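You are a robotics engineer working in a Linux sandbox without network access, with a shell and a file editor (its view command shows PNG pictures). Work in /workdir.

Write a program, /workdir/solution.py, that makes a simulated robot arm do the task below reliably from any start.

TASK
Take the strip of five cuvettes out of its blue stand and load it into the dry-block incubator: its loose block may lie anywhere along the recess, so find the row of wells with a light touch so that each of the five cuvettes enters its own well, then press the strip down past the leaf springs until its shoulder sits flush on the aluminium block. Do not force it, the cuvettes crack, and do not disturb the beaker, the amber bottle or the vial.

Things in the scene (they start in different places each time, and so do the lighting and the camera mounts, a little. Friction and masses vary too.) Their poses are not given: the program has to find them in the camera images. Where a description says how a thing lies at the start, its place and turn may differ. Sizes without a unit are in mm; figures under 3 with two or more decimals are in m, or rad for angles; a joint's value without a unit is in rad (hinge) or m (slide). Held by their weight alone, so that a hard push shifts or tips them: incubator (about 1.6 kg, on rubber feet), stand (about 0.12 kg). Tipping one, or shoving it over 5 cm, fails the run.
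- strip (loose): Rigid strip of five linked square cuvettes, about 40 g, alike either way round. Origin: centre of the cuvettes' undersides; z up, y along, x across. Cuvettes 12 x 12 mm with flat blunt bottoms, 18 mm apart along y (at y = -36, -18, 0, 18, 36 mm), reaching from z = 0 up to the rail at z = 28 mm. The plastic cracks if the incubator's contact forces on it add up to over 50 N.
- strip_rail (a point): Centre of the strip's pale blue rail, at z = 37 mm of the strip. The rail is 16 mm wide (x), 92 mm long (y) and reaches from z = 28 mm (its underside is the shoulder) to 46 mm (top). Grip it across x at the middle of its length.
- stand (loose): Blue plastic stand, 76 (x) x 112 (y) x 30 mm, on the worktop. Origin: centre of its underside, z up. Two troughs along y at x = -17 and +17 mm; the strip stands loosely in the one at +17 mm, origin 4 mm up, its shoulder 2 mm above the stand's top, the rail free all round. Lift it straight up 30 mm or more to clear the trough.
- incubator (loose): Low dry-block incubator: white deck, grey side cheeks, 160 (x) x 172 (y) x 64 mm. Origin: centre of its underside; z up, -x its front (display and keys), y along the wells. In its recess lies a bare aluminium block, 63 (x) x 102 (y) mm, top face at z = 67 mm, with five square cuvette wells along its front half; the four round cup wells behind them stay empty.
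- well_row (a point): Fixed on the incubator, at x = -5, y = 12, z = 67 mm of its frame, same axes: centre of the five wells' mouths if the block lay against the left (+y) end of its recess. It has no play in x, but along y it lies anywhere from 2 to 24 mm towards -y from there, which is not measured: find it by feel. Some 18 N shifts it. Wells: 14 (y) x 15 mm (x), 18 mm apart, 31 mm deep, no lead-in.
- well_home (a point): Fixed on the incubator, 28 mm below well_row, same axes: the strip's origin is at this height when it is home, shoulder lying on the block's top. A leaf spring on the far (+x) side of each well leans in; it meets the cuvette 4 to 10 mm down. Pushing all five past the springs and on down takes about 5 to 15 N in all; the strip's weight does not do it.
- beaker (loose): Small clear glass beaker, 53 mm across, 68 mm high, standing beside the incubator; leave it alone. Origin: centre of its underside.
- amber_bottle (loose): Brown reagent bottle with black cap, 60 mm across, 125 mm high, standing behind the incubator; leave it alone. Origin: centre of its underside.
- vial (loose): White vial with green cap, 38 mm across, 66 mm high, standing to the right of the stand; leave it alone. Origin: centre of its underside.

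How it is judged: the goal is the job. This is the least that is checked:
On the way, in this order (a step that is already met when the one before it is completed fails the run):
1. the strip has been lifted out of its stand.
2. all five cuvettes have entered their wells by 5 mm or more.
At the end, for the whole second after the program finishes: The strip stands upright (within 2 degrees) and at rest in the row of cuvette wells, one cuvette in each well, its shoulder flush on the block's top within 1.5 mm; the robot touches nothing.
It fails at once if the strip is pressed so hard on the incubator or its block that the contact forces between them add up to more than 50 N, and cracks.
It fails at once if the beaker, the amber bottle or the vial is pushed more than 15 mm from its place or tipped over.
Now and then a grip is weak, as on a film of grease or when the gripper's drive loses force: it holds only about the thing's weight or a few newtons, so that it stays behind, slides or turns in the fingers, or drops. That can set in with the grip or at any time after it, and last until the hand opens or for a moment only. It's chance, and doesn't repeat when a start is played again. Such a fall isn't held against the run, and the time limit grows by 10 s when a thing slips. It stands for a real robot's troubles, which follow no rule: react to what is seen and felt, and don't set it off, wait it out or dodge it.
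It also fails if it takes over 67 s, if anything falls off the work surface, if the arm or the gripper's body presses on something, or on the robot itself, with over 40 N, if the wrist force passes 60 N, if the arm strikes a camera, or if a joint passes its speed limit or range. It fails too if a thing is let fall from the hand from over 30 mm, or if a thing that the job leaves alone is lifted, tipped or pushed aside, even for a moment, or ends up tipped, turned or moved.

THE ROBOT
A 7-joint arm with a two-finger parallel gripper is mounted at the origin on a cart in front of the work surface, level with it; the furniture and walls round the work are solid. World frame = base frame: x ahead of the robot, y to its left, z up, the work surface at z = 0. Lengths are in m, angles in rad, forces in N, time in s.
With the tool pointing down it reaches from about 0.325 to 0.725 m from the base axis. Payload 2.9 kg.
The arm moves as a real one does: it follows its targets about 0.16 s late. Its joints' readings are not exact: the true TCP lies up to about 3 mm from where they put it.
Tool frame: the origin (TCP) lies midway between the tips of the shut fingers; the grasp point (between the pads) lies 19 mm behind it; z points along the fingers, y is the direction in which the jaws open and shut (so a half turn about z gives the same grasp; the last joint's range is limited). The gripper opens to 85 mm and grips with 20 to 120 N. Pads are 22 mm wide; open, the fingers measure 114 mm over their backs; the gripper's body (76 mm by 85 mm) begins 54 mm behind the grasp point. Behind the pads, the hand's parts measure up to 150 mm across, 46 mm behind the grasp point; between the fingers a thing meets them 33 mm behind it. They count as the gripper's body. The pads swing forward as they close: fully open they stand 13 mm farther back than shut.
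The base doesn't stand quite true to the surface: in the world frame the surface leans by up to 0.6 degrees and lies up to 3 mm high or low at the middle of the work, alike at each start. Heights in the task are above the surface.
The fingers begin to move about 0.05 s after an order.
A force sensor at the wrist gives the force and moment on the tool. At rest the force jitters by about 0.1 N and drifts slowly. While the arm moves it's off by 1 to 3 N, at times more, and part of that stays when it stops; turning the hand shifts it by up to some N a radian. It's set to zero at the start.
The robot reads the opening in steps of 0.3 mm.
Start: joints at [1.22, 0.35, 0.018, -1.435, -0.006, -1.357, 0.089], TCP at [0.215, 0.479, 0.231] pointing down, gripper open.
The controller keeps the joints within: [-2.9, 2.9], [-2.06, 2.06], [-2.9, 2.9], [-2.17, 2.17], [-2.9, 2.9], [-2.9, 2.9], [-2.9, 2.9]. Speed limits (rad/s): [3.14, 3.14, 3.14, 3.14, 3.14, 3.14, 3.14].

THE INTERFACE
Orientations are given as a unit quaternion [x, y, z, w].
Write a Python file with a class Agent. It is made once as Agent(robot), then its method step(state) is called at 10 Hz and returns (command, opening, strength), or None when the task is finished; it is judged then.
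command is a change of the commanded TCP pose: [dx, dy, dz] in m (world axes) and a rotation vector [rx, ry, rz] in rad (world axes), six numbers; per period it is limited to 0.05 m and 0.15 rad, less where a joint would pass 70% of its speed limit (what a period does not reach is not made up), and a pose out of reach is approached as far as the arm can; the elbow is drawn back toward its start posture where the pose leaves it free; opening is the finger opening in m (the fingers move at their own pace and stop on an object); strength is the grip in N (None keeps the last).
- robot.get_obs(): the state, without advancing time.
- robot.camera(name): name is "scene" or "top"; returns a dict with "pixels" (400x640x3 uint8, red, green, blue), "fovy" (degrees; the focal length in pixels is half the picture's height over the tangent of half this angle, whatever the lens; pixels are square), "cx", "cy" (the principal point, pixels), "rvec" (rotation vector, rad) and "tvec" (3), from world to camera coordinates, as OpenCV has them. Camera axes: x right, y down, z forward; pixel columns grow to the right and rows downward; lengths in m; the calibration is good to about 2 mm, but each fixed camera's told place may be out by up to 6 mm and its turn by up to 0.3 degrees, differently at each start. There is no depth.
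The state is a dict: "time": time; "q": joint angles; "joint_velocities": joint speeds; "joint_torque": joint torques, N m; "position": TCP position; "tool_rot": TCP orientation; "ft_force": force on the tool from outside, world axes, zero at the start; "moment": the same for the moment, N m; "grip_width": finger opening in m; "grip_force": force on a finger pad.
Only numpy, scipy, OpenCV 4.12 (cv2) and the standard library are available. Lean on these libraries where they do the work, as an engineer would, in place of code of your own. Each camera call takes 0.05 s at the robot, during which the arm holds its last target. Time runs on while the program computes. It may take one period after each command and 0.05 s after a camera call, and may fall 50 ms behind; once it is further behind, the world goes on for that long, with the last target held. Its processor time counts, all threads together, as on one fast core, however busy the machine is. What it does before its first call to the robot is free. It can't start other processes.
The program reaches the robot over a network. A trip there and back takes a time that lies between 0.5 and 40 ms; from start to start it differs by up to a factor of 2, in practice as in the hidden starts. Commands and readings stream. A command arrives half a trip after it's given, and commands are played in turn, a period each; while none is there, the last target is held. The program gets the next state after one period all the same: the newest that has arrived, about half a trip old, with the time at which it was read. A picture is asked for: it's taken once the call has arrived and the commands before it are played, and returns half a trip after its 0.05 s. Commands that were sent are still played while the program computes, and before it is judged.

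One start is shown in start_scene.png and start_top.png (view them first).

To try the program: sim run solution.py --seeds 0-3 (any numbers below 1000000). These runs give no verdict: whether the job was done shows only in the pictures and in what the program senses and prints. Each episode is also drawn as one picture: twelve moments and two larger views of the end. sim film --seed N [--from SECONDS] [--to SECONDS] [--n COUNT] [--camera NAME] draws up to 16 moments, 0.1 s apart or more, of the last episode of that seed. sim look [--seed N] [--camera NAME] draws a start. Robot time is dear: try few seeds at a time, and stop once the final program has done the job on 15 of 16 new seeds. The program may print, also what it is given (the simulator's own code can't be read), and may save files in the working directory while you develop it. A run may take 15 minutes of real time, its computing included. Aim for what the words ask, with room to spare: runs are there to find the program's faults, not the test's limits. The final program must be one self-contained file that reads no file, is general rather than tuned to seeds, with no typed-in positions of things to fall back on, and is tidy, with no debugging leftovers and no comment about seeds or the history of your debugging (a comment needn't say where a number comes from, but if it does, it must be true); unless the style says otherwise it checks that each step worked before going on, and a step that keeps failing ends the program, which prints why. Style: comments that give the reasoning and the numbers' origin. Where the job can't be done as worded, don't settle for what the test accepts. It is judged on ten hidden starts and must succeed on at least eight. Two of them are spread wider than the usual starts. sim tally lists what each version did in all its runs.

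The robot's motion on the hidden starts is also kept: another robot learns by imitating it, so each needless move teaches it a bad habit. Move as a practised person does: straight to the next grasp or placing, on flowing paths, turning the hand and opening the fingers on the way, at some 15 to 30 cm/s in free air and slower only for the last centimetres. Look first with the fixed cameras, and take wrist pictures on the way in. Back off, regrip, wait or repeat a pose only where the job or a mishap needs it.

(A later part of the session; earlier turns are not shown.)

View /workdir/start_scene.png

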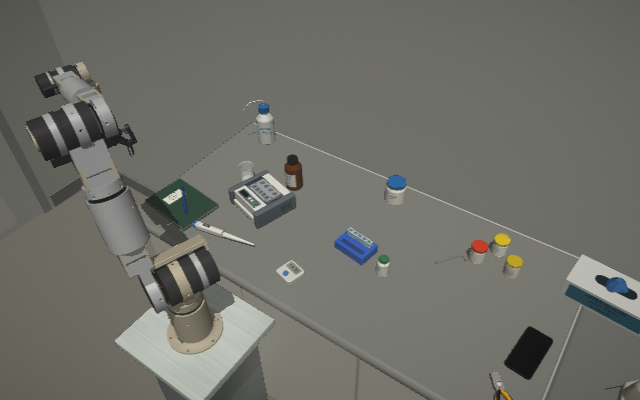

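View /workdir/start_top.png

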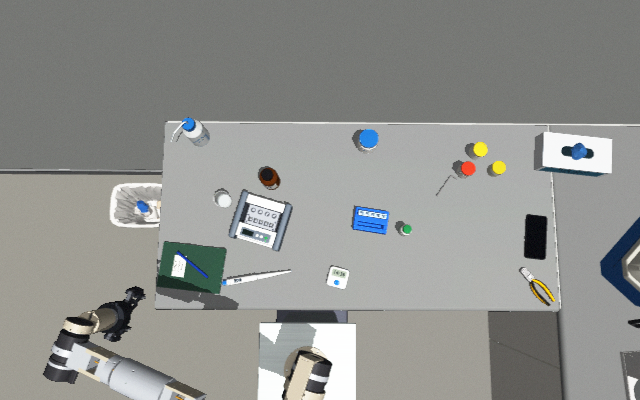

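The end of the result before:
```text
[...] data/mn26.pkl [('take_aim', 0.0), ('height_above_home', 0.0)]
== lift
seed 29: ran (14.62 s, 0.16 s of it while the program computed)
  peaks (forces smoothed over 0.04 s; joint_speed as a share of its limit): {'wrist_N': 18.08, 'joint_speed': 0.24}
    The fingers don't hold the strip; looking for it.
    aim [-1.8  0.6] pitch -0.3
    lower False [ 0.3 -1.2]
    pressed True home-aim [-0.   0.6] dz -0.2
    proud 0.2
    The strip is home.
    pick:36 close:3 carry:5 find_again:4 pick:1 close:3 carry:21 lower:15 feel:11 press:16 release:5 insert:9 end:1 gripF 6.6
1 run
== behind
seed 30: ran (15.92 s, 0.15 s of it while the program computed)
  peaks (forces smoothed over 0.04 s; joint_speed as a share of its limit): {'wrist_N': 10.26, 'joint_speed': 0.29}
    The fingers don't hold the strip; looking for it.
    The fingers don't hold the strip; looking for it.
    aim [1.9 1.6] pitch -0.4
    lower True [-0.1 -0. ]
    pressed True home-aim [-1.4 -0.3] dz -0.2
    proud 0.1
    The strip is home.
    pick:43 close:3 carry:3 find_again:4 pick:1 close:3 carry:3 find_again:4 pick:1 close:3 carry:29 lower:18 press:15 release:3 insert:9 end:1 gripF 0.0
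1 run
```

```bash
cd /workdir && wc -l solution.py && cat solution.py
```

```bash
cd /workdir && sim run solution.py --seeds 100-107
```

```text
792 solution.py
"""Load the strip of five cuvettes from its stand into the dry-block incubator.

The cuvettes have 1 to 1.5 mm of play in their wells, while a camera's told pose can
put things nearly 10 mm out. So the wells are found in three ever finer steps:
1. Both cameras locate the stand and the incubator's block, well enough to grasp.
2. On the way down, the scene camera sees the strip just above the wells it saw at the
   start. In that difference the errors of the camera, the joints and the grasp cancel.
3. The strip is lowered gently. If it lands on the block, it slides under a light touch
   until it drops in. Then it is pressed until the shoulder is felt to stop it.

Lengths are in m, except that the shapes of things are written in mm.
"""
import cv2
import numpy as np
from scipy.optimize import least_squares
from scipy.spatial.transform import Rotation

MM = 1e-3
DT = 0.1
UP = np.array([0.0, 0.0, 1.0])
LEVEL = np.array([1.0, 1.0, 0.0])

# From the task's description.
START_TCP = np.array([0.215, 0.479, 0.231])   # the first target; the arm sags a little from it
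IN_STAND = MM * np.array([17, 0, 4])          # the strip's origin in the stand's frame
BLOCK_TOP = 0.067
TRAVEL = 0.028                                # from touching the block's top to home

# Measured on this robot.
WRIST = 0.313                                 # wrist pitch axis to TCP, fitted to joint and TCP readings
LEAN = np.array([-0.004, -0.0035, 0.0])       # the surface's slope, from the heights at which the block was felt

GRIP_HEIGHT = 0.034    # TCP above the strip's origin: well on the rail, tips 6 mm clear of the shoulder
GRIP_FORCE = 60        # N; holds several times the 15 N of the springs
OPEN = 0.045           # 14 mm of room each side of the rail, more than the cameras' error
CAGE = 0.028           # lets go of the rail, yet would catch the strip if it toppled
SHUT, ON_RAIL = 0.009, 0.0175       # openings between these mean a held rail, which reads 14 to 16 mm
HOVER = 0.018          # height above the block from which the strip is aimed
TOUCH = 1.5            # N; clear of the sensor's noise and drift at a slow pace
PRESS_LIMIT = 22       # N; beats the springs and is under half of what cracks the plastic
SPEED = 0.28           # m/s in free air
ACCELERATION = 0.55    # m/s2; reaches that speed in half a second
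ATTEMPTS = 4


class Failure(Exception):
    """The job can't go on."""


class Dropped(Exception):
    """The fingers don't hold the rail."""


# ---------------------------------------------------------------- geometry

def turn(yaw):
    return Rotation.from_rotvec(yaw * UP).as_matrix()


def placed(points, pose):
    """Points of a thing that stands on the surface at pose = (x, y, yaw), in the world."""
    return points @ turn(pose[2]).T + [pose[0], pose[1], 0]


def hand_pose(yaw, tilt):
    """Pointing down with the jaws along yaw, then tilted by a rotation vector."""
    return Rotation.from_rotvec(tilt) * Rotation.from_matrix(turn(yaw) @ [[0, 1, 0], [1, 0, 0], [0, 0, -1]])


def nearest_yaw(yaw, near):
    """The strip and the jaws are alike after a half turn: pick the yaw closest to near."""
    return near + (yaw - near + np.pi / 2) % np.pi - np.pi / 2


def timed_path(points, radii, top_speed, end_speed, least_time):
    """One target a period along a polyline whose corners are rounded within the given radii."""
    u = np.linspace(0, 1, 30)[:, None]
    line = [points[0]]
    for before, corner, after, radius in zip(points, points[1:], points[2:], radii):
        a, b = (corner + (end - corner) * radius / max(np.linalg.norm(end - corner), radius)
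                for end in (before, after))
        line += list((1 - u) ** 2 * a + 2 * u * (1 - u) * corner + u ** 2 * b)
    line = np.array(line + [points[-1]])
    along = np.r_[0, np.cumsum(np.linalg.norm(np.diff(line, axis=0), axis=1) + 1e-9)]
    s = np.linspace(0, along[-1], max(int(along[-1] / 0.002), 5))
    path = np.array([np.interp(s, along, axis) for axis in line.T]).T
    # Squared speed: capped in bends and at the ends, and reached without exceeding ACCELERATION.
    bend = np.linalg.norm(np.gradient(np.gradient(path, s, axis=0), s, axis=0), axis=1)
    cap = np.minimum(top_speed ** 2, ACCELERATION / (bend + 1e-6))
    cap[[0, -1]] = 0, end_speed ** 2
    speed = np.sqrt((cap + 2 * ACCELERATION * np.abs(s[:, None] - s)).min(1))
    t = np.r_[0, np.cumsum(2 * np.diff(s) / (speed[1:] + speed[:-1]))]
    ticks = np.linspace(0, t[-1], int(np.ceil(max(t[-1], least_time) / DT)) + 1)[1:]
    return np.array([np.interp(ticks, t, axis) for axis in path.T]).T


# ---------------------------------------------------------------- what things look like

def flat(x0, x1, y0, y1, z):
    return MM * np.array([[x0, y0, z], [x1, y0, z], [x1, y1, z], [x0, y1, z]], float)


def patch(x, y, dx, dy, z):
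    return flat(x - dx / 2, x + dx / 2, y - dy / 2, y + dy / 2, z)


def box(name, x0, x1, y0, y1, z0, z1):
    """Four sides and the top, each with a shade of its own."""
    lo, hi = flat(x0, x1, y0, y1, z0), flat(x0, x1, y0, y1, z1)
    sides = [(f"{name} side {i}", np.array([lo[i - 1], lo[i], hi[i], hi[i - 1]])) for i in range(4)]
    return sides + [(name, hi)]


def alike(name, faces):
    return [(name, corners) for _, corners in faces]


class Model:
    """Four-cornered faces, painted in order. Faces of one name share a shade."""

    def __init__(self, faces):
        self.names = [name for name, _ in faces]
        self.corners = np.array([corners for _, corners in faces])
        self.shades = list(dict.fromkeys(self.names))

    def part(self, prefix):
        """A factor that picks the corners of some faces."""
        return np.array([name.startswith(prefix) for name in self.names])[:, None, None]

    def cover(self, quads, pixels):
        """The share of each pixel that each shade covers; the last row is the background's.

        Edges are blurred as in the pictures, so that a fit can move them by a fraction
        of a pixel, which is over 3 mm wide.
        """
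        edge = np.roll(quads, -1, 1) - quads
        normal = edge[..., ::-1] * [1, -1] / (np.linalg.norm(edge, axis=-1, keepdims=True) + 1e-9)
        offset = (normal * quads).sum(-1, keepdims=True)
        facing = np.flatnonzero((quads[..., 0] * edge[..., 1] - quads[..., 1] * edge[..., 0]).sum(1) < 0)
        inside = np.clip((np.float32(normal[facing]) @ pixels - np.float32(offset[facing])) / 2 + 0.5, 0, 1)
        inside *= inside * (3 - 2 * inside)
        shares = np.clip(inside[:, :2] + inside[:, 2:] - 1, 0, 1).prod(1)
        cover = np.zeros((len(self.shades) + 1, pixels.shape[1]))
        cover[-1] = 1
        for face, share in zip(facing[::-1], shares[::-1]):
            seen = share * cover[-1]
            cover[self.shades.index(self.names[face])] += seen
            cover[-1] -= seen
        return cover

    def templates(self, tones, half_size):
        """Pictures from straight above, at 4 and 2 mm a pixel, x upward and y to the left."""
        half_size = MM * np.array(half_size)
        tones = [tones.get(name, 0) for name in self.shades + ["background"]]
        pictures = {}
        for step in (0.004, 0.002):
            rows, cols = (np.round(2 * half_size / step) + 1).astype(int)
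            pixels = np.float32(np.mgrid[:rows, :cols][::-1].reshape(2, -1))
            quads = (half_size - self.corners[..., :2])[..., ::-1] / step
            pictures[step] = np.float32(tones @ self.cover(quads, pixels)).reshape(rows, cols)
        return pictures


# Sizes that the task doesn't give (decks, panel, cups, mouths, trough, fingers) and the
# templates' tones were measured in the cameras' pictures.
INCUBATOR = Model(
    [("deck", flat(44.6, 74.8, -65, 65, 64)), ("cheek", flat(-80, 80, 65, 86, 64))]
    + box("block", -20.5, 42.5, -51, 51, 55, 67)
    + [("block well", patch(-5, 18 * k, 15, 14, 67)) for k in range(-2, 3)]
    + [("block cup", patch(27, y, 13.6, 13.6, 67)) for y in (-36, -12, 12, 36)]
    + [("deck", flat(-70, -22.9, -65, 65, 64)), ("panel", flat(-63.6, -35.5, -49.7, 49.7, 64)),
       ("display", flat(-57.4, -40.8, 8.9, 45.2, 64))]
    + [("deck", patch(-49, y, 9, 9, 65)) for y in (-3, -18)]
    + [("cheek", flat(-80, 80, -86, -65, 64))])
RAIL = box("rail", -8, 8, -46, 46, 28, 46) + [("mouth", patch(0, 18 * k, 12, 12.7, 46)) for k in range(-2, 3)]
STAND = Model(
    box("stand", -38, 38, -56, 56, 0, 30) + [("trough", patch(-17, 0, 14.6, 87, 30))]
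    + [(name, corners + IN_STAND) for name, corners in box("cuvette", -6, 6, -42, 42, 26, 28)[:4] + RAIL])
CUVETTES = alike("cuvette", box("", -6, 6, -42, 42, 0, 28)[:4])
STRIP = Model(CUVETTES + RAIL)
HELD_STRIP = Model(alike("finger", box("", 8, 15, -8.5, 8.5, 36, 72)) + CUVETTES + RAIL
                   + alike("finger", box("", -15, -8, -8.5, 8.5, 36, 72)))
KNUCKLES = np.r_[flat(-45, 45, -18, 18, 70), flat(-45, 45, -18, 18, 110)]

INCUBATOR_TEMPLATES = INCUBATOR.templates(
    {"deck": 250, "cheek": 150, "block": 225, "block well": 150, "block cup": 150,
     "panel": 175, "display": 50, "background": 70}, (68, 80))
STAND_TEMPLATES = STAND.templates({"stand": 190, "trough": 170, "rail": 30, "mouth": 30}, (48, 68))
RAIL_TEMPLATES = STRIP.templates({"rail": 245, "mouth": 180, "background": 150}, (14, 52))

GREY = np.float32([[1, 1, 1]]) / 3
BLUE = np.float32([[-1, 0, 1]])
BLUE_AND_GREEN = np.float32([[-1, 0, 1], [0, 0.6, 0]])


# ---------------------------------------------------------------- seeing

class View:
    """A picture with its camera's projection."""

    def __init__(self, shot):
        self.rgb = np.float32(shot["pixels"])
        focal = self.rgb.shape[0] / 2 / np.tan(np.radians(shot["fovy"]) / 2)
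        lens = np.array([[focal, 0, shot["cx"]], [0, focal, shot["cy"]], [0, 0, 1]])
        rotation = Rotation.from_rotvec(shot["rvec"]).as_matrix()
        self.matrix = lens @ np.c_[rotation, shot["tvec"]]
        self.eye = -rotation.T @ shot["tvec"]

    def project(self, points):
        p = points @ self.matrix[:, :3].T + self.matrix[:, 3]
        return p[..., :2] / p[..., 2:]

    def mask(self, points, grow=0):
        """The pixels within the outline of the points."""
        mask = np.zeros(self.rgb.shape[:2], np.uint8)
        cv2.fillConvexPoly(mask, cv2.convexHull(np.int32(self.project(points).reshape(-1, 2).round())), 1)
        return cv2.dilate(mask, np.ones((2 * grow + 1, 2 * grow + 1), np.uint8)) > 0

    def match(self, image, templates, step, centre, reach, yaws):
        """Best (score, pose) of a template on the level plane through centre."""
        n = int(reach / step)
        rows, cols = (size + 2 * n for size in templates[step].shape)
        found = []
        for yaw in yaws:
            down, right = -step * turn(yaw).T[:2]
            corner = centre - down * (rows - 1) / 2 - right * (cols - 1) / 2
            to_picture = self.matrix @ np.vstack([np.c_[right, down, corner], [0, 0, 1]])
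            plan = cv2.warpPerspective(image, to_picture, (cols, rows),
                                       flags=cv2.INTER_LINEAR | cv2.WARP_INVERSE_MAP)
            plan[::2, ::2] += 1     # a perfectly blank patch would correlate with anything
            _, score, _, (c, r) = cv2.minMaxLoc(cv2.matchTemplate(plan, templates[step], cv2.TM_CCOEFF_NORMED))
            found.append((score, np.r_[(centre + down * (r - n) + right * (c - n))[:2], yaw]))
        return max(found, key=lambda f: f[0])

    def search(self, name, image, templates, height):
        """Pose of a thing anywhere within reach and at any yaw: coarse first, then finer."""
        _, pose = self.match(image, templates, 0.004, np.array([0.45, 0, height]), 0.48,
                             np.radians(np.arange(-180, 180, 12)))
        score, pose = self.match(image, templates, 0.002, np.r_[pose[:2], height], 0.012,
                                 pose[2] + np.radians(np.arange(-8, 9, 2)))
        if score < 0.55:    # true matches score 0.7 and more
            raise Failure(f"the {name} can't be found in the picture")
        return pose

    def misfit(self, model, mask, channels, backdrop=None):
        """A function of the model's corners: what it leaves unexplained of the masked pixels.

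        The shades are solved for by least squares, so the lighting needn't be known.
        An earlier view, the backdrop, tells the pattern of what lies behind the model.
        """
        rows, cols = np.nonzero(mask)
        pixels, seen = np.float32([cols, rows]), self.rgb[rows, cols] @ channels.T
        behind = None if backdrop is None else backdrop.rgb[rows, cols] @ channels[0]

        def residual(corners):
            basis = model.cover(self.project(corners), pixels)
            if behind is not None:
                basis = np.vstack([basis, basis[-1] * behind])
            shades = np.linalg.solve(basis @ basis.T + 1e-3 * np.eye(len(basis)), basis @ seen)
            return (basis.T @ shades - seen).ravel()
        return residual


def refine(residual, guess, units):
    """Fit from a guess. A unit moves the model about 1 mm; a unit of 0 holds that parameter.

    The soft loss keeps shadows from pulling on the fit.
    """
    free = np.diag(units)[np.flatnonzero(units)]

    def at(x):
        return guess + (x - 100) @ free     # about 100, scipy's relative steps become fixed ones
    fit = least_squares(lambda x: residual(at(x)), np.full(len(free), 100.0), diff_step=5e-4,
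                        loss="soft_l1", f_scale=12, xtol=2e-4, ftol=1e-4, max_nfev=12)
    return at(fit.x)


def best_of(residual, guesses):
    return min(guesses, key=lambda guess: np.sum(residual(guess) ** 2))


def fit_incubator(view, pose, slide=None):
    """The incubator's pose, and its block's slide from the middle of the recess unless that is given."""
    misfit = view.misfit(INCUBATOR, view.mask(placed(flat(-63, 71, -70, 70, 64), pose)), GREY)
    slides = INCUBATOR.part("block") * [0, 1, 0]

    def residual(p):
        return misfit(placed(INCUBATOR.corners + p[3] * slides, p))
    guesses = MM * np.arange(-13, 14, 2) if slide is None else [slide]
    p = refine(residual, best_of(residual, [np.r_[pose, g] for g in guesses]), [MM, MM, 0.015, MM * (slide is None)])
    return p[:3], p[3]


def fit_stand(view, pose):
    misfit = view.misfit(STAND, view.mask(placed(STAND.corners, pose), 2), BLUE_AND_GREEN)
    return refine(lambda p: misfit(placed(STAND.corners, p)), pose, [MM, MM, 0.02])


class Bench:
    """What the two cameras saw at the start, and how to see the strip against it.

    Places for the arm are the mean of the cameras' findings, as their errors are
    independent. Yaws are the top camera's, which sees them undistorted.
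    """

    def __init__(self, top, scene):
        rough = top.search("incubator", cv2.transform(top.rgb, GREY), INCUBATOR_TEMPLATES, 0.064)
        incubator, slide = fit_incubator(top, rough)
        _, rough = scene.match(cv2.transform(scene.rgb, GREY), INCUBATOR_TEMPLATES, 0.002,
< truncated lines 311-529 >
                break
        self.holding = True

    def release(self, opening, rise=0.002):
        """Open, rising a little: a loaded hand would lurch down when the strip no longer props it."""
        self.holding = False
        yield self.command(self.target * LEVEL + (self.tcp[2] + rise) * UP)
        for _ in range(8):
            if self.force[2] < 16:
                break
            yield self.command(self.target + MM * UP)
        self.opening = opening
        yield from self.hold(8, until=lambda: self.state["grip_width"] > 0.024)

    # ---- the job

    def load_strip(self):
        self.bench = Bench(self.look("top"), self.look("scene"))
        strip, yaw = self.bench.strip, self.bench.strip_yaw
        for _ in range(ATTEMPTS):
            try:
                yield from self.pick(strip, yaw)
                in_wells = np.hypot(*(strip - self.bench.wells)[:2]) < 0.01 and strip[2] < BLOCK_TOP - 0.003
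                if not in_wells:
                    yield from self.carry()
                yield from self.insert()
            except Dropped:
                print("The fingers don't hold the strip; looking for it.")
                strip, yaw = yield from self.find_again(strip, yaw)
                continue
            proud = self.height_above_home()
            if proud < 0.0014:      # flush means within 1.5 mm; a strip that is home reads within 0.6
                print("The strip is home.")
                return
            print(f"The strip stands {proud / MM:.0f} mm proud; pressing it again.")
            strip, yaw = self.target * LEVEL + (BLOCK_TOP - TRAVEL + proud) * UP, self.bench.wells_yaw
        raise Failure("the strip isn't home after several attempts")

    def pick(self, strip, yaw):
        """Take the strip that stands at the given place by the middle of its rail."""
        grip = strip + GRIP_HEIGHT * UP
        if np.hypot(*(grip - self.target)[:2]) < 0.02:
            points, radii = [grip * LEVEL + self.target[2] * UP, grip], [0.02]
        else:
            # Stay above the 125 mm bottle, and bow outward if the straight way passes too near the base.
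            above = grip * LEVEL + max(0.16, grip[2] + 0.09) * UP
            middle = (self.target + above) / 2
            middle[:2] *= max(1, 0.42 / np.hypot(*middle[:2]))
            points, radii = [middle, above, grip], [max(np.linalg.norm(above - middle) - 0.085, MM), 0.085]
        yield from self.travel(points, radii, self.jaw_yaw(yaw, grip), np.zeros(3), turning=(0, 0.8))
        yield from self.hold(8, until=lambda: np.linalg.norm(self.tcp - grip) < 0.005)
        if np.linalg.norm(self.tcp - grip) > 0.007:
            raise Dropped       # something is in the way, so the strip isn't as it was seen
        yield from self.close()
        self.block_z = self.touch_z = self.tcp[2] + (self.bench.wells - strip) @ (UP + LEAN)
        self.aim, self.upright = self.tcp * LEVEL, np.zeros(3)

    def carry(self):
        """Lift straight up, cross over, and come down to just above the wells."""
        here, self.aim = self.target * LEVEL, self.bench.wells * LEVEL
        way = self.aim - here
        length = np.linalg.norm(way) + MM
        cruise = self.block_z + 0.035       # clear of the cheeks, the vial and the beaker
        if self.bench.bottle is not None:
            to_bottle = self.bench.bottle * LEVEL - here
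            passing = np.linalg.norm(to_bottle - way * np.clip(to_bottle @ way / length ** 2, 0, 1))
            if passing < 0.08:              # the bottle's radius and half the strip
                cruise += 0.04
        points = [here + cruise * UP, self.aim + cruise * UP, self.aim + (self.block_z + HOVER) * UP]
        # From the stand, the first bend begins over 50 mm up, well out of the trough.
        radii = [min(0.045, 0.7 * length), min(0.02, 0.3 * length)]
        start = self.target
        if not (yield from self.travel(
                points, radii, self.jaw_yaw(self.bench.wells_yaw, self.aim), turning=(0.25, 0.85), end_speed=0.02,
                abort=lambda: self.grip_is_weak() and self.target[2] < start[2] + 0.03)):
            # The grip gave way as the lift began: put the strip back rather than lose it on the way.
            yield from self.travel([start], speed=0.06)
            raise Dropped
        # The arm catches up, creeping on so that its joints don't stick. The move leaves the
        # force sensor up to 3 N off, which is taken out; anything more is a touch.
        for _ in range(3):
            yield self.command(self.target - MM * UP * (self.force[2] < 4))
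        if self.force[2] < 4:
            self.force_zero = self.force_zero + self.force

    def insert(self):
        """From above the wells or partway in them, get the strip home, let go and withdraw."""
        for _ in range(ATTEMPTS):
            if self.tcp[2] > self.touch_z - 0.003:
                yield from self.find_wells()
            if (yield from self.press()):
                break
            print("The strip slips or sticks short of home; gripping anew.")
            yield from self.regrip()
        else:
            raise Failure("the strip won't go home")
        yield from self.release(OPEN)
        yield from self.travel([self.target + 0.07 * UP])
        yield from self.hold(1)

    def find_wells(self):
        """Get the cuvettes a few mm into the wells."""
        for _ in range(ATTEMPTS + 1):
            pitch = self.take_aim()
            if np.linalg.norm(pitch) > np.radians(4):
                print("The strip has turned in the fingers; levelling it.")
                self.upright = self.upright - pitch
                if np.linalg.norm(self.upright) > np.radians(30):
                    raise Failure("the strip hangs too crooked in the fingers")
                # Its low end may be on the block already, so lift that clear before turning.
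                here = self.target * LEVEL
                yield from self.travel([here + (self.touch_z + HOVER + 0.02) * UP], speed=0.1)
                yield from self.travel([here + (self.touch_z + HOVER) * UP], tilt=self.upright, speed=0.025)
            else:
                expected = self.touch_z
                if (yield from self.lower()):
                    return
                # A strip that lands early has slid down in the fingers, and was aimed from a wrong height.
                well_aimed = self.touch_z < expected + 0.003 and np.hypot(*(self.aim - self.tcp)[:2]) < 0.003
                if well_aimed and (yield from self.feel()):
                    return
                yield from self.travel([self.aim + (self.touch_z + 0.012) * UP], tilt=self.upright, speed=0.05)
            yield from self.hold(5)
        raise Failure("the wells can't be found")

    def take_aim(self):
        """Set the aim from a picture of the strip over the wells; returns its pitch as a rotation vector."""
        origin = self.bench.wells_in_scene + (self.tcp[2] - self.touch_z) * UP
        yaw, steps = nearest_yaw(self.yaw, 0), range(-12, 13, 4)
        shift, pitch = self.bench.fit_strip(self.look("scene"), origin, yaw, "xy", grid(x=steps, y=steps),
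                                            hand=BLOCK_TOP + self.tcp[2] - self.block_z)
        self.aim = self.tcp * LEVEL - turn(yaw) @ shift
        return pitch * turn(yaw)[:, 0]

    def lower(self):
        """Sink onto the aim. True if the cuvettes went in, False if they landed on the block."""
        for _ in range(80):
            height = self.tcp[2] - self.touch_z
            if height < -0.003:     # the block's height is known better than this; the springs come later
                return True
            if self.force[2] > TOUCH * (2 if height > 0.004 else 1):    # higher up it moves faster, with more noise
                self.touch_z = self.tcp[2]
                return False
            # A funnel: the lower the strip, the better it has to be lined up to sink on.
            miss = np.hypot(*(self.aim - self.tcp)[:2])
            lined_up = height < 0 or miss < 0.0006 + 0.6 * max(height - 0.001, 0)
            down = (0.0018 if height > 0.008 else 0.0008) if lined_up else 0.0002
            # The target mustn't run far ahead of a sticking joint, or the landing would be hard.
            z = max(self.target[2] - down, self.tcp[2] - 0.002 - 0.4 * max(height, 0))
            # The correction is spread over the descent, which keeps the joints moving.
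            share = np.clip(down / max(self.target[2] - self.touch_z - 0.005, MM), 0.25, 1)
            across = share * (self.aim - self.target * LEVEL)
            yield self.command(self.target * LEVEL + across + min(z, self.target[2]) * UP)
        raise Failure("the arm doesn't come down to the block")

    def feel(self):
        """Slide the strip over the block in a widening spiral; True once it drops into the wells.

        The big joints have friction worth up to 20 N at the hand, which would come to bear on
        the strip whenever they reversed. So they rest, and the wrist swings the strip, by about
        a degree. The turns lie 1.5 mm apart, less than the 2 mm of play that the wells leave.
        """
        start, pointing = self.tcp, self.hand[:, 2]
        centre = (self.aim - start) * LEVEL
        first = np.arctan2(centre[1], centre[0])
        side = np.cross(UP, start * LEVEL / np.hypot(*start[:2]))

        def spiral(n):      # a turn in 16 periods
            angle = first + 2 * np.pi * n / 16
            return centre + MM * (0.8 + 1.5 * n / 16) * np.array([np.cos(angle), np.sin(angle), 0])

        n, sink = 0, 0.0
        for _ in range(70):
            at = (self.tcp - start + GRIP_HEIGHT * (self.hand[:, 2] - pointing)) * LEVEL
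            depth = self.touch_z - self.tcp[2]
            if depth > 0.002:
                return True
            if n > 44 or self.force[2] > 18:
                break
            if self.force[2] > TOUCH:
                n += 1
                # Friction holds the strip back, so the target runs ahead by the error that is left.
                swing = spiral(n + 1) + np.clip(1.3 * (spiral(n) - at), -0.004, 0.004)
                swing += 0.5 * side * (side @ swing)        # sideways the arm is softer
                # The joints' own integrators turn this offset into a touch of about 4 N.
                sink = depth + np.clip(0.0002 * (4 - self.force[2]), -0.0015, 0.0006)
            else:
                # The block has let go: stop sliding, and follow down.
                swing, sink = at, max(sink, depth) + 0.0007
            angle = swing / (WRIST + GRIP_HEIGHT)
            yield self.command(start + WRIST * angle - sink * UP, tilt=self.upright + np.cross(angle, UP))
        return False

    def press(self):
        """Push through the springs; True if the shoulder is felt to land at the right depth."""
        home = self.touch_z - TRAVEL
        drag, stalled = 0.0, 0
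        for _ in range(60):
            left, push = self.tcp[2] - home, self.force[2]
            if left < -0.003 or stalled > 5 or self.grip_is_weak():
                break
            if left > 0.004:
                drag, limit = max(push, 0.8 * drag), PRESS_LIMIT
            else:
                limit = min(drag + 9, PRESS_LIMIT)      # only a little more than sliding took
            # The arm is about 5 N/mm stiff: go half the way to the limit each period.
            down = np.clip(0.0001 * (limit - push), -0.001, 0.0022)
            give = np.clip(0.00008 * self.force * LEVEL, -0.0004, 0.0004)       # let the wells guide it
            before = self.tcp[2]
            yield self.command(self.target - down * UP + give, tilt=self.tilt + 0.3 * (self.upright - self.tilt))
            stalled = stalled + 1 if self.force[2] > limit - 4 and before - self.tcp[2] < 0.00015 else 0
            if stalled and abs(left) <= 0.003:
                return True
        return False

    def height_above_home(self):
        """How far the released strip is seen to stand above home, at the higher of its ends."""
        yaw = self.bench.wells_yaw
        # The springs hold it against the wells' front walls, 1.5 mm from their centres.
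        origin = self.bench.wells_in_scene + turn(yaw) @ [-0.0015, 0, -TRAVEL]
        shift, pitch = self.bench.fit_strip(self.look("scene"), origin, nearest_yaw(yaw, 0), "yz",
                                            grid(z=range(0, 29, 4)))
        return shift[2] + 0.046 * max(abs(pitch) - np.radians(2), 0)       # the fit's pitch is good to 2 degrees

    # ---- mishaps

    def regrip(self):
        """Let the strip stand where it is, in the wells or on the block, and take it by the rail again."""
        yield self.command(self.target * LEVEL + self.tcp[2] * UP)
        held_at = self.tcp * LEVEL
        yield from self.release(CAGE)
        yield from self.hold(2)
        yaw, rise = nearest_yaw(self.yaw, 0), self.tcp[2] - self.block_z
        shift, _ = self.bench.fit_strip(self.look("scene"), self.bench.wells_in_scene + held_at - self.aim, yaw, "yz",
                                        grid(y=(-6, 0, 6), z=range(-28, 5, 4)),
                                        hand=BLOCK_TOP + rise, gap=(CAGE - 0.016) / 2)
        grip = held_at + turn(yaw) @ [0, shift[1], 0] + (self.block_z + np.clip(shift[2], -TRAVEL, 0)) * UP
        self.upright = np.zeros(3)
        yield from self.travel([grip], tilt=self.upright, speed=0.06)
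        yield from self.hold(10, until=lambda: np.linalg.norm(self.tcp - grip) < 0.001)
        yield from self.close()
        self.touch_z = self.block_z + self.tcp[2] - grip[2]

    def find_again(self, strip, yaw):
        """Where the strip is now: where it was if it stayed behind, on the wells, or wherever it fell."""
        was_held, self.holding = self.holding, False
        yield from self.hold(2)
        self.opening = OPEN
        if was_held and np.hypot(*(self.tcp - strip)[:2]) < 0.012:
            if self.state["grip_width"] > SHUT or self.bench.rail_at(self.look("scene"), strip, yaw):
                yield from self.hold(8, until=lambda: self.state["grip_width"] > CAGE)
                return strip, yaw
        if was_held and np.hypot(*(self.tcp - self.bench.wells)[:2]) < 0.02:
            # It stands or leans in the wells' mouths, and jaws that close from far out set it upright.
            self.opening = 0.07
            yield from self.hold(8, until=lambda: self.state["grip_width"] > 0.06)
            return self.aim + (BLOCK_TOP - 0.002) * UP, self.yaw
        # From its start pose the arm hides nothing from either camera.
        above = self.target * LEVEL + max(0.18, self.target[2] + MM) * UP
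        middle = (above + START_TCP) / 2
        middle[:2] *= max(1, 0.42 / np.hypot(*middle[:2]))
        yield from self.travel([above, middle, START_TCP], [0.03, 0.1], self.jaw_yaw(self.yaw, START_TCP),
                               np.zeros(3), turning=(0.2, 1))
        return self.bench.find_strip(self.look("top"), self.look("scene"))
```

```text
seed 100: ran (18.13 s, 0.12 s of it while the program computed)
  peaks (forces smoothed over 0.04 s; joint_speed as a share of its limit): {'wrist_N': 13.3, 'joint_speed': 0.3}
  printed:
    The strip has turned in the fingers; levelling it.
    The strip is home.
seed 101: ran (14.93 s, 0.12 s of it while the program computed)
  peaks (forces smoothed over 0.04 s; joint_speed as a share of its limit): {'wrist_N': 11.69, 'joint_speed': 0.32}
  printed:
    The strip slips or sticks short of home; gripping anew.
    The strip is home.
seed 102: ran (14.47 s, 0.11 s of it while the program computed)
  peaks (forces smoothed over 0.04 s; joint_speed as a share of its limit): {'wrist_N': 14.52, 'joint_speed': 0.34}
  printed:
    The strip is home.
seed 103: ran (13.39 s, 0.12 s of it while the program computed)
  peaks (forces smoothed over 0.04 s; joint_speed as a share of its limit): {'wrist_N': 12.09, 'joint_speed': 0.33}
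  printed:
    The strip is home.
seed 104: ran (14.47 s, 0.1 s of it while the program computed)
  peaks (forces smoothed over 0.04 s; joint_speed as a share of its limit): {'wrist_N': 14.71, 'joint_speed': 0.29}
  printed:
    The strip is home.
seed 105: ran (13.41 s, 0.11 s of it while the program computed)
  peaks (forces smoothed over 0.04 s; joint_speed as a share of its limit): {'wrist_N': 13.62, 'joint_speed': 0.31}
  printed:
    The strip is home.
seed 106: ran (14.28 s, 0.12 s of it while the program computed)
  peaks (forces smoothed over 0.04 s; joint_speed as a share of its limit): {'wrist_N': 12.01, 'joint_speed': 0.3}
  printed:
    The strip is home.
seed 107: ran (14.85 s, 0.12 s of it while the program computed)
  peaks (forces smoothed over 0.04 s; joint_speed as a share of its limit): {'wrist_N': 15.98, 'joint_speed': 0.26}
  printed:
    The fingers don't hold the strip; looking for it.
    The strip is home.
seed 100 drawn, picture: /workdir/pics/film_66_100.png
seed 101 drawn, picture: /workdir/pics/film_66_101.png
seed 102 drawn, picture: /workdir/pics/film_66_102.png
seed 103 drawn, picture: /workdir/pics/film_66_103.png
seed 104 drawn, picture: /workdir/pics/film_66_104.png
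seed 105 drawn, picture: /workdir/pics/film_66_105.png
seed 106 drawn, picture: /workdir/pics/film_66_106.png
seed 107 drawn, picture: /workdir/pics/film_66_107.png
8 run
```

View /workdir/pics/film_66_100.png

View /workdir/pics/film_66_101.png

View /workdir/pics/film_66_107.png

```bash
cd /workdir && sed -n 305,532p solution.py; sim tally | tail -20
```

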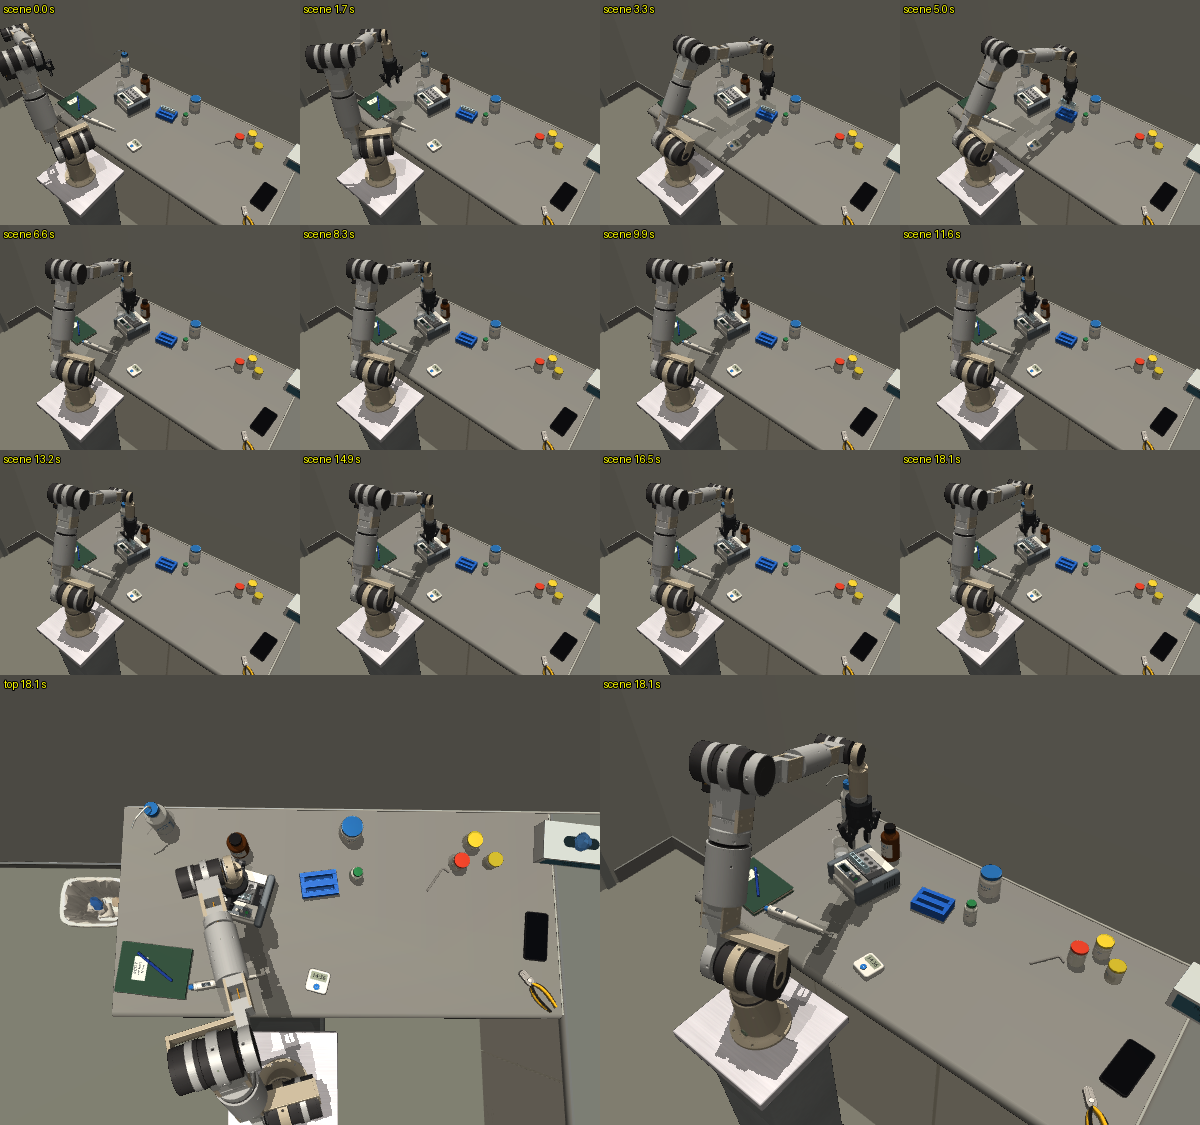

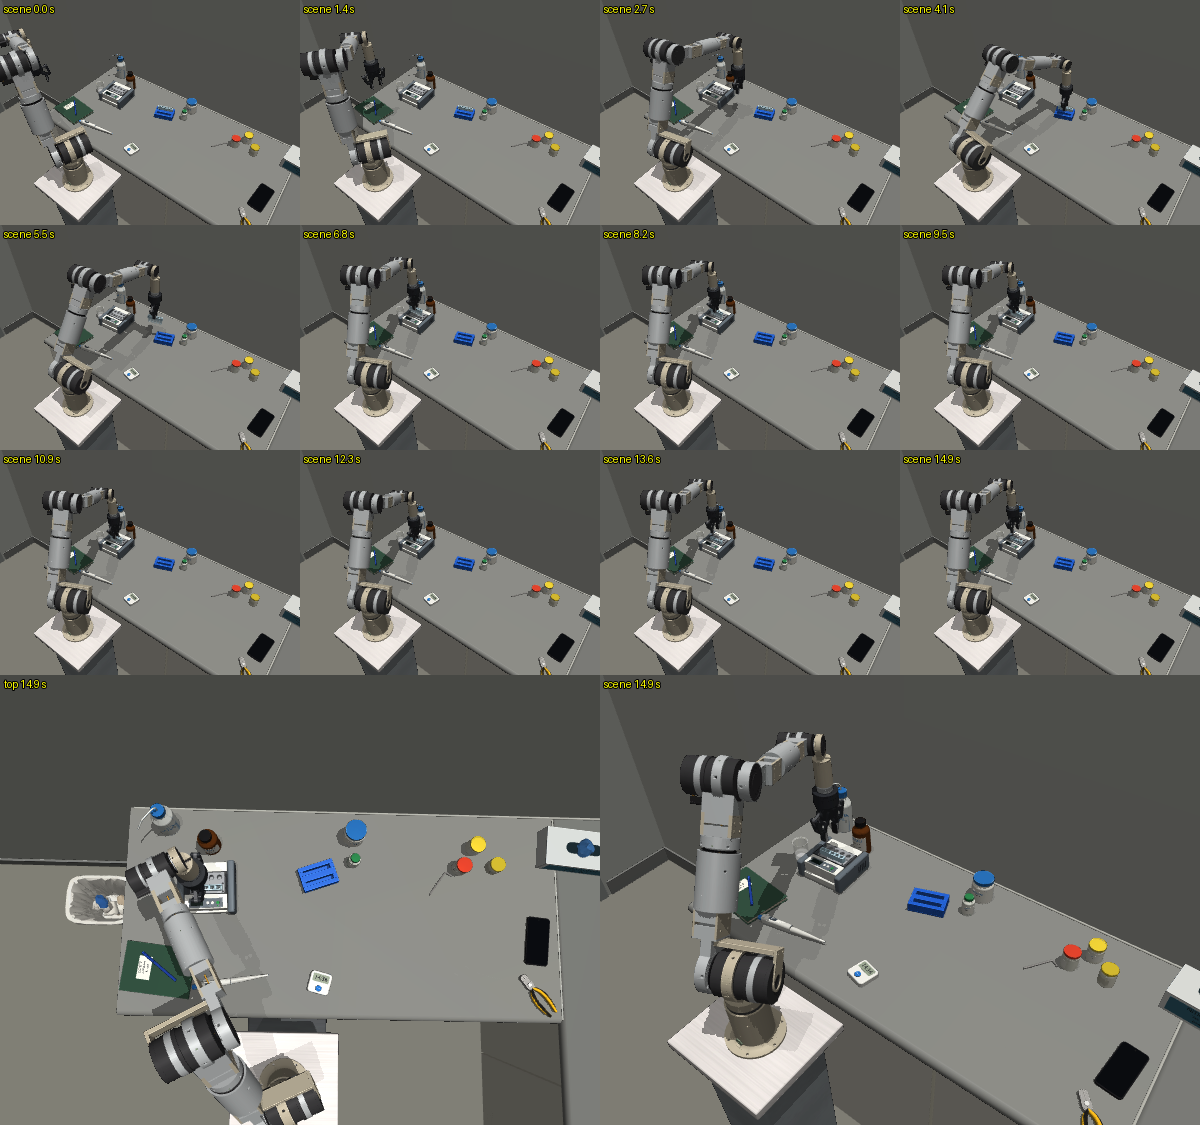

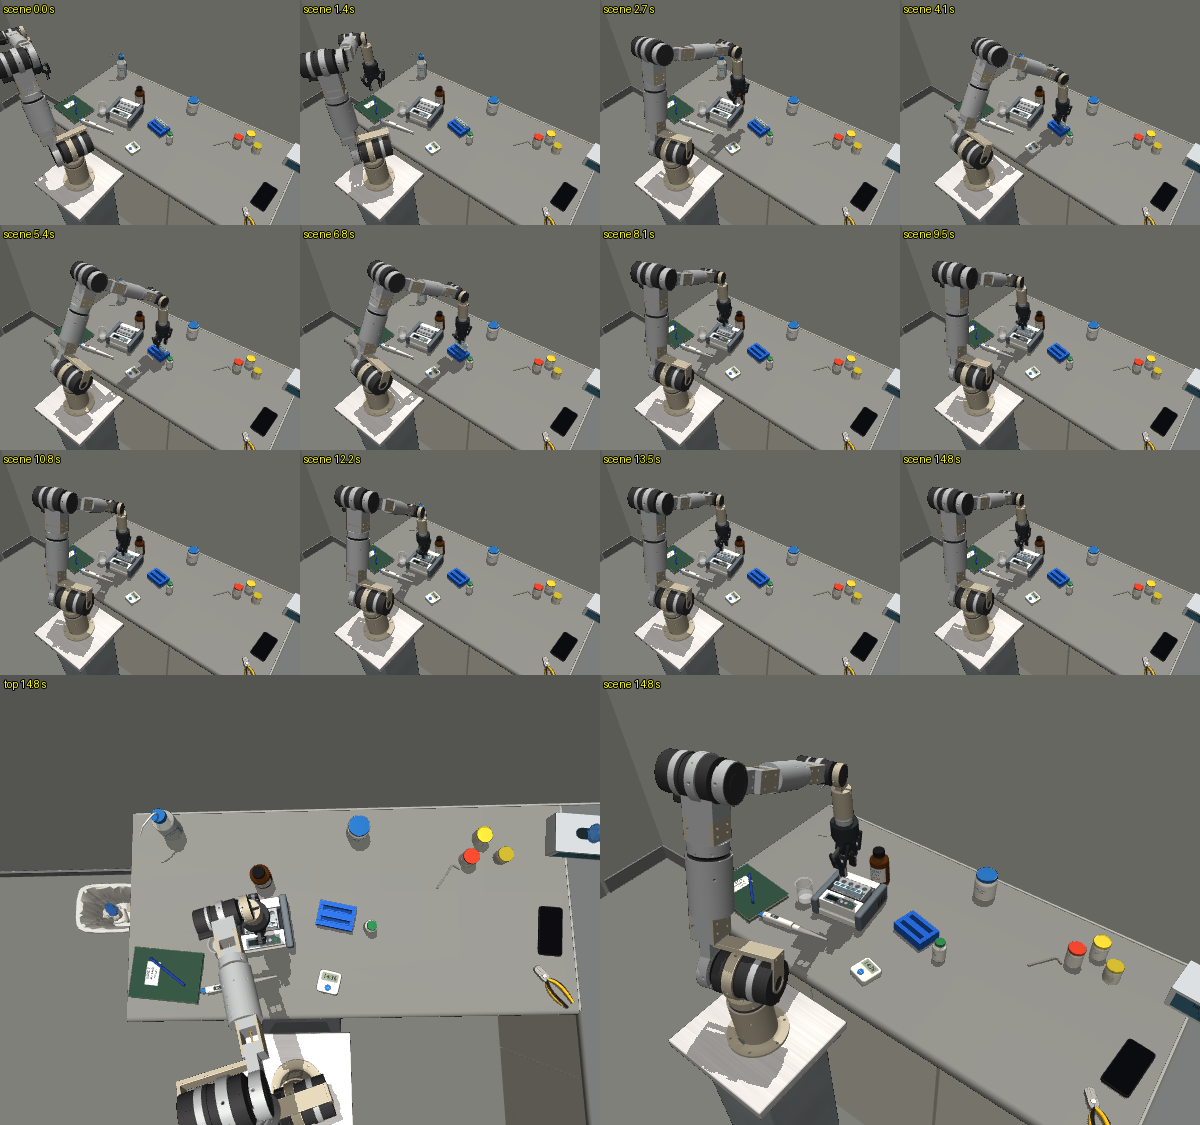

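```text

    def __init__(self, top, scene):
        rough = top.search("incubator", cv2.transform(top.rgb, GREY), INCUBATOR_TEMPLATES, 0.064)
        incubator, slide = fit_incubator(top, rough)
        _, rough = scene.match(cv2.transform(scene.rgb, GREY), INCUBATOR_TEMPLATES, 0.002,
                               np.r_[incubator[:2], 0.064], 0.03, [incubator[2]])
        # In some lights the scene camera hardly sees the wells, so the slide is the top camera's.
        row = np.array([-0.005, slide, BLOCK_TOP])
        wells, self.wells_in_scene = placed(row, incubator), placed(row, fit_incubator(scene, rough, slide)[0])
        self.disparity = self.wells_in_scene - wells
        self.wells = wells + self.disparity / 2
        self.wells_yaw = incubator[2]

        stand = fit_stand(top, top.search("stand", cv2.transform(top.rgb, BLUE), STAND_TEMPLATES, 0.035))
        stand_in_scene = fit_stand(scene, stand + self.disparity)
        self.strip = (placed(IN_STAND, stand) + placed(IN_STAND, stand_in_scene)) / 2
        self.strip_yaw = stand[2]

        # The worktop is grey, so its colour is the light's.
        around = placed(flat(-200, 200, -200, 200, 0), incubator)
        self.white = np.median(scene.rgb[scene.mask(around)], 0)
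        # The scene without the strip, as far as it is known.
        scene.rgb[scene.mask(placed(STAND.corners, stand_in_scene), 2)] = self.white
        self.backdrop = scene
        self.bottle = self.find_bottle(top, incubator)

    @staticmethod
    def find_bottle(top, incubator):
        """The amber bottle's place, from its brown shoulder behind the incubator; None if unseen."""
        x, y = np.mgrid[80:260:4, -160:160:4].reshape(2, -1)
        points = placed(MM * np.c_[x, y, np.full(x.shape, 90)], incubator)
        red, green, blue = cv2.remap(top.rgb, np.float32(top.project(points))[None], None, cv2.INTER_NEAREST)[0].T
        brown = (red > 1.35 * green) & (green > 1.2 * blue) & (red > 40)
        return np.median(points[brown], 0) if brown.sum() > 20 else None

    def strip_pixels(self, scene):
        """Pixels of a scene picture that have turned pale blue since the start; the stand's blue is deeper."""
        red, _, blue = np.moveaxis(scene.rgb / self.white, -1, 0)
        stand = cv2.dilate(np.uint8((blue > 1.6 * red) & (scene.rgb[..., 2] > 60)), np.ones((3, 3), np.uint8))

        def tint(rgb):      # the rail has about 15 % less red than green, in light or in shadow
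            red, green, _ = np.moveaxis(cv2.blur(rgb, (2, 2)) / self.white, -1, 0)
            return (green - red) / np.maximum(green, 0.6)
        without_stand = np.where(stand[..., None], self.white, scene.rgb)
        return tint(without_stand) - np.maximum(tint(self.backdrop.rgb), 0) > 0.06

    def rail_at(self, scene, strip, yaw):
        """Whether the rail still shows about where the strip stood."""
        rail = np.array([corners for _, corners in RAIL]) @ turn(yaw).T + strip + self.disparity / 2
        return self.strip_pixels(scene)[scene.mask(rail)].mean() > 0.25     # 0.5 and more with it, 0 without

    def find_strip(self, top, scene):
        """Origin and yaw of the strip wherever it has come to stand, with the arm out of the way.

        Its colour gives a line of sight in the scene picture. Along that, at the heights a
        strip could stand at, the top picture is searched for the rail.
        """
        pixels = np.uint8(self.strip_pixels(scene) & scene.mask(flat(250, 780, -500, 450, 50)))
        count, _, stats, centres = cv2.connectedComponentsWithStats(
            cv2.morphologyEx(pixels, cv2.MORPH_OPEN, np.ones((3, 3), np.uint8)))
        if count < 2:
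            raise Failure("the strip has fallen and can't be seen")
        ray = np.linalg.solve(scene.matrix[:, :3], [*centres[1 + stats[1:, cv2.CC_STAT_AREA].argmax()], 1])
        grey, found = cv2.transform(top.rgb, GREY), []
        for height in (0, 0.03, 0.06):
            rail = scene.eye + ray * (height + 0.037 - scene.eye[2]) / ray[2] - self.disparity
            found.append((*top.match(grey, RAIL_TEMPLATES, 0.002, rail + 0.009 * UP, 0.024,
                                     np.radians(np.arange(-90, 90, 3))), height))
        score, pose, height = max(found, key=lambda f: f[0])
        if score < 0.58:        # upright rails score 0.68 and more, fallen ones under 0.5
            raise Failure("the strip has fallen over, so the fingers can't take it by the rail")
        # The two lines of sight meet at the rail; the scene camera's passes about 7 mm under its top.
        sight, eye = np.r_[pose[:2], height + 0.046] - top.eye, top.eye + self.disparity
        along = np.linalg.lstsq(np.c_[sight, -ray], scene.eye + 0.007 * UP - eye, rcond=None)[0][0]
        origin = eye + along * sight - 0.046 * UP
        return np.maximum(origin - self.disparity / 2, [-np.inf, -np.inf, 0]), pose[2]

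    def fit_strip(self, view, origin, yaw, free, guesses, hand=None, gap=0.0):
        """The strip at the wells in a scene picture: its shift from origin along its axes, and its pitch.

        One view can't tell all three shifts, so free names the axes sought, and guesses are
        shifts to start from. If the fingers are about the rail, hand is the height at which
        they would hold the origin, and gap their distance from the rail. Green less red shows
        the rail against the grey and white incubator whatever shadow the hand casts.
        """
        channels = 3 * np.float32([[-self.white[1] / self.white[0], 1, 0], [0.1, 0, 0]])
        model = STRIP if hand is None else HELD_STRIP
        axes, pivot = turn(yaw), GRIP_HEIGHT * UP
        fingers = model.corners + gap * np.sign(model.corners) * [1, 0, 0]
        hidden_below = [-np.inf, -np.inf, BLOCK_TOP]

        # p holds the three shifts, the pitch, and the fingers' place along the rail.
        def on_strip(points, p):
            pitched = (points - pivot) @ Rotation.from_rotvec([p[3], 0, 0]).as_matrix().T + pivot
            return np.maximum(origin + (pitched + p[:3]) @ axes.T, hidden_below)

        def on_hand(points, p):
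            return origin * LEVEL + hand * UP + (points + [p[0], p[1] + p[4], 0]) @ axes.T

        def residual_around(poses):
            mask = view.mask(np.array([on_strip(STRIP.corners, p) for p in poses]), 2)
            if hand is None:
                misfit = view.misfit(model, mask, channels, self.backdrop)
                return lambda p: misfit(on_strip(model.corners, p))
            mask &= ~view.mask(on_hand(KNUCKLES, np.mean(poses, 0)))
            misfit = view.misfit(model, mask, channels, self.backdrop)
            return lambda p: misfit(np.where(model.part("finger"), on_hand(fingers, p), on_strip(model.corners, p)))

        poses = [np.r_[shift, 0, 0] for shift in guesses]
        p = best_of(residual_around(poses), poses)
        poses = [p + [0, 0, 0, pitch, 0] for pitch in np.radians(np.arange(-24, 25, 8))]
        p = best_of(residual_around(poses), poses)
        units = [MM * (axis in free) for axis in "xyz"] + [0.025, MM * (hand is not None)]
        for _ in range(2):      # the second time with the mask where the first found the strip
            p = refine(residual_around([p]), p, units)
        return p[:3], p[3]


def grid(x=(0,), y=(0,), z=(0,)):
    return MM * np.array([[a, b, c] for a in x for b in y for c in z], float)


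# ---------------------------------------------------------------- doing

class Agent:
    """The job is a generator that yields one command a period."""

    def __init__(self, robot):
        self.robot = robot
        self.job = self.load_strip()
        self.bench = None
        # The commanded pose.
        self.target, self.yaw, self.tilt = START_TCP, None, np.zeros(3)
        self.opening = OPEN
        self.holding = False
        self.force_zero = np.zeros(3)
        self.aim = None         # where the TCP puts the strip over the wells, with z = 0
        self.block_z = None     # the TCP's height when a strip held as intended meets the block's top
        self.touch_z = None     # the same for the strip as it really sits in the fingers
        self.upright = None     # the hand's tilt at which the strip stands upright

    def step(self, state):
        self.state = state
        self.tcp = np.array(state["position"])
        self.hand = Rotation.from_quat(state["tool_rot"]).as_matrix()
        self.force = np.array(state["ft_force"]) - self.force_zero
        if self.yaw is None:
            self.yaw = np.arctan2(self.hand[1, 1], self.hand[0, 1])
        try:
            return next(self.job, None)
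        except Failure as failure:
            print(f"Stopped at {state['time']:.1f} s: {failure}.")
            return None

    # ---- moving

    def look(self, camera):
        return View(self.robot.camera(camera))

    def command(self, target, yaw=None, tilt=None):
        """The command for one period that moves the target to the given pose."""
        if self.holding and self.state["grip_width"] < SHUT:
            raise Dropped
        yaw = self.yaw if yaw is None else yaw
        tilt = self.tilt if tilt is None else tilt
        rotation = (hand_pose(yaw, tilt) * hand_pose(self.yaw, self.tilt).inv()).as_rotvec()
        change = np.r_[target - self.target, rotation]
        self.target, self.yaw, self.tilt = target, yaw, tilt
        return change, self.opening, GRIP_FORCE

    def travel(self, points, radii=(), yaw=None, tilt=None, turning=(0, 1), speed=SPEED, end_speed=0.0,
               abort=lambda: False):
        """Flow through points, turning the hand over a part of the way; False if aborted.

        Stops short if the hand comes down on something.
        """
        yaw0, tilt0 = self.yaw, self.tilt
        yaw = yaw0 if yaw is None else yaw
        tilt = tilt0 if tilt is None else tilt
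        # The turn peaks at 1.5 times its mean rate, and what exceeds 0.15 rad a period would be lost.
        angle = np.hypot(yaw - yaw0, np.linalg.norm(tilt - tilt0))
        least_time = DT * 1.5 * angle / 0.12 / (turning[1] - turning[0])
        path = timed_path([self.target, *points], radii, speed, end_speed, least_time)
        for i, target in enumerate(path, 1):
            if abort():
                return False
            if target[2] < self.target[2] - MM and self.force[2] > 8:
                yield self.command(self.tcp)
                break
            u = np.interp(i / len(path), turning, (0, 1))
            u = u * u * (3 - 2 * u)
            yield self.command(target, yaw0 + u * (yaw - yaw0), tilt0 + u * (tilt - tilt0))
        return True

    def hold(self, periods, until=lambda: False):
        for _ in range(periods):
            if until():
                break
            yield self.command(self.target)

    def jaw_yaw(self, yaw, place):
        """Of the two ways to hold the strip, the nearer, unless the last joint can't turn that far.

        With the tool down, that joint stands at about azimuth - yaw - 90 degrees; its limit is 2.9.
        """
        yaw = nearest_yaw(yaw, self.yaw)
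        joint = np.arctan2(place[1], place[0]) - yaw - np.pi / 2
        return yaw + np.pi * np.sign(joint) if abs(joint) > 2.75 else yaw

    def grip_is_weak(self):
        return self.state["grip_force"] < GRIP_FORCE / 3

    def close(self):
        """Shut the fingers on the rail, and once more if the grip comes out weak."""
        for retry in (False, True):
            if retry:
                print("The grip is weak; gripping anew.")
                yield from self.release(CAGE, rise=0)
            self.opening = 0.0
            yield from self.hold(12, until=lambda: self.state["grip_width"] < ON_RAIL)
            yield from self.hold(3, until=lambda: not self.grip_is_weak())
            if not SHUT < self.state["grip_width"] < ON_RAIL:
                raise Dropped
            if not self.grip_is_weak():
                break
        self.holding = True

    def release(self, opening, rise=0.002):
versions 1-20: 46 runs
version 21, dev/mis.py: 1 runs, on seeds 24; peak wrist force 13 N, highest fall 0 mm, largest shift of a thing to be left alone 0 mm
version 22, dev/mis.py: 1 runs, on seeds 25; peak wrist force 17 N, highest fall 0 mm, largest shift of a thing to be left alone 0 mm
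version 23, dev/mis.py: 1 runs, on seeds 20; peak wrist force 11 N, highest fall 31 mm, largest shift of a thing to be left alone 0 mm
version 24, dev/mis.py: 1 runs, on seeds 23; peak wrist force 12 N, highest fall 6 mm, largest shift of a thing to be left alone 0 mm
version 25, dev/mis.py: 1 runs, on seeds 26; peak wrist force 11 N, highest fall 0 mm, largest shift of a thing to be left alone 0 mm
version 26, dev/mis.py: 1 runs, on seeds 20; peak wrist force 11 N, highest fall 25 mm, largest shift of a thing to be left alone 0 mm
version 27, dev/mis.py: 2 runs, on seeds 23,27; peak wrist force 15 N, highest fall 9 mm, largest shift of a thing to be left alone 0 mm
version 28, dev/mis.py: 1 runs, on seeds 20; peak wrist force 14 N, highest fall 31 mm, largest shift of a thing to be left alone 0 mm
version 29, dev/mis.py: 1 runs, on seeds 28; peak wrist force 13 N, highest fall 0 mm, largest shift of a thing to be left alone 0 mm
version 30, dev/mis.py: 1 runs, on seeds 29; peak wrist force 18 N, highest fall 0 mm, largest shift of a thing to be left alone 0 mm
version 31, dev/mis.py: 1 runs, on seeds 30; peak wrist force 10 N, highest fall 0 mm, largest shift of a thing to be left alone 0 mm
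version 32, solution.py as it stands: 8 runs, on seeds 100-107; peak wrist force 16 N, highest fall 2 mm, largest shift of a thing to be left alone 0 mm
```

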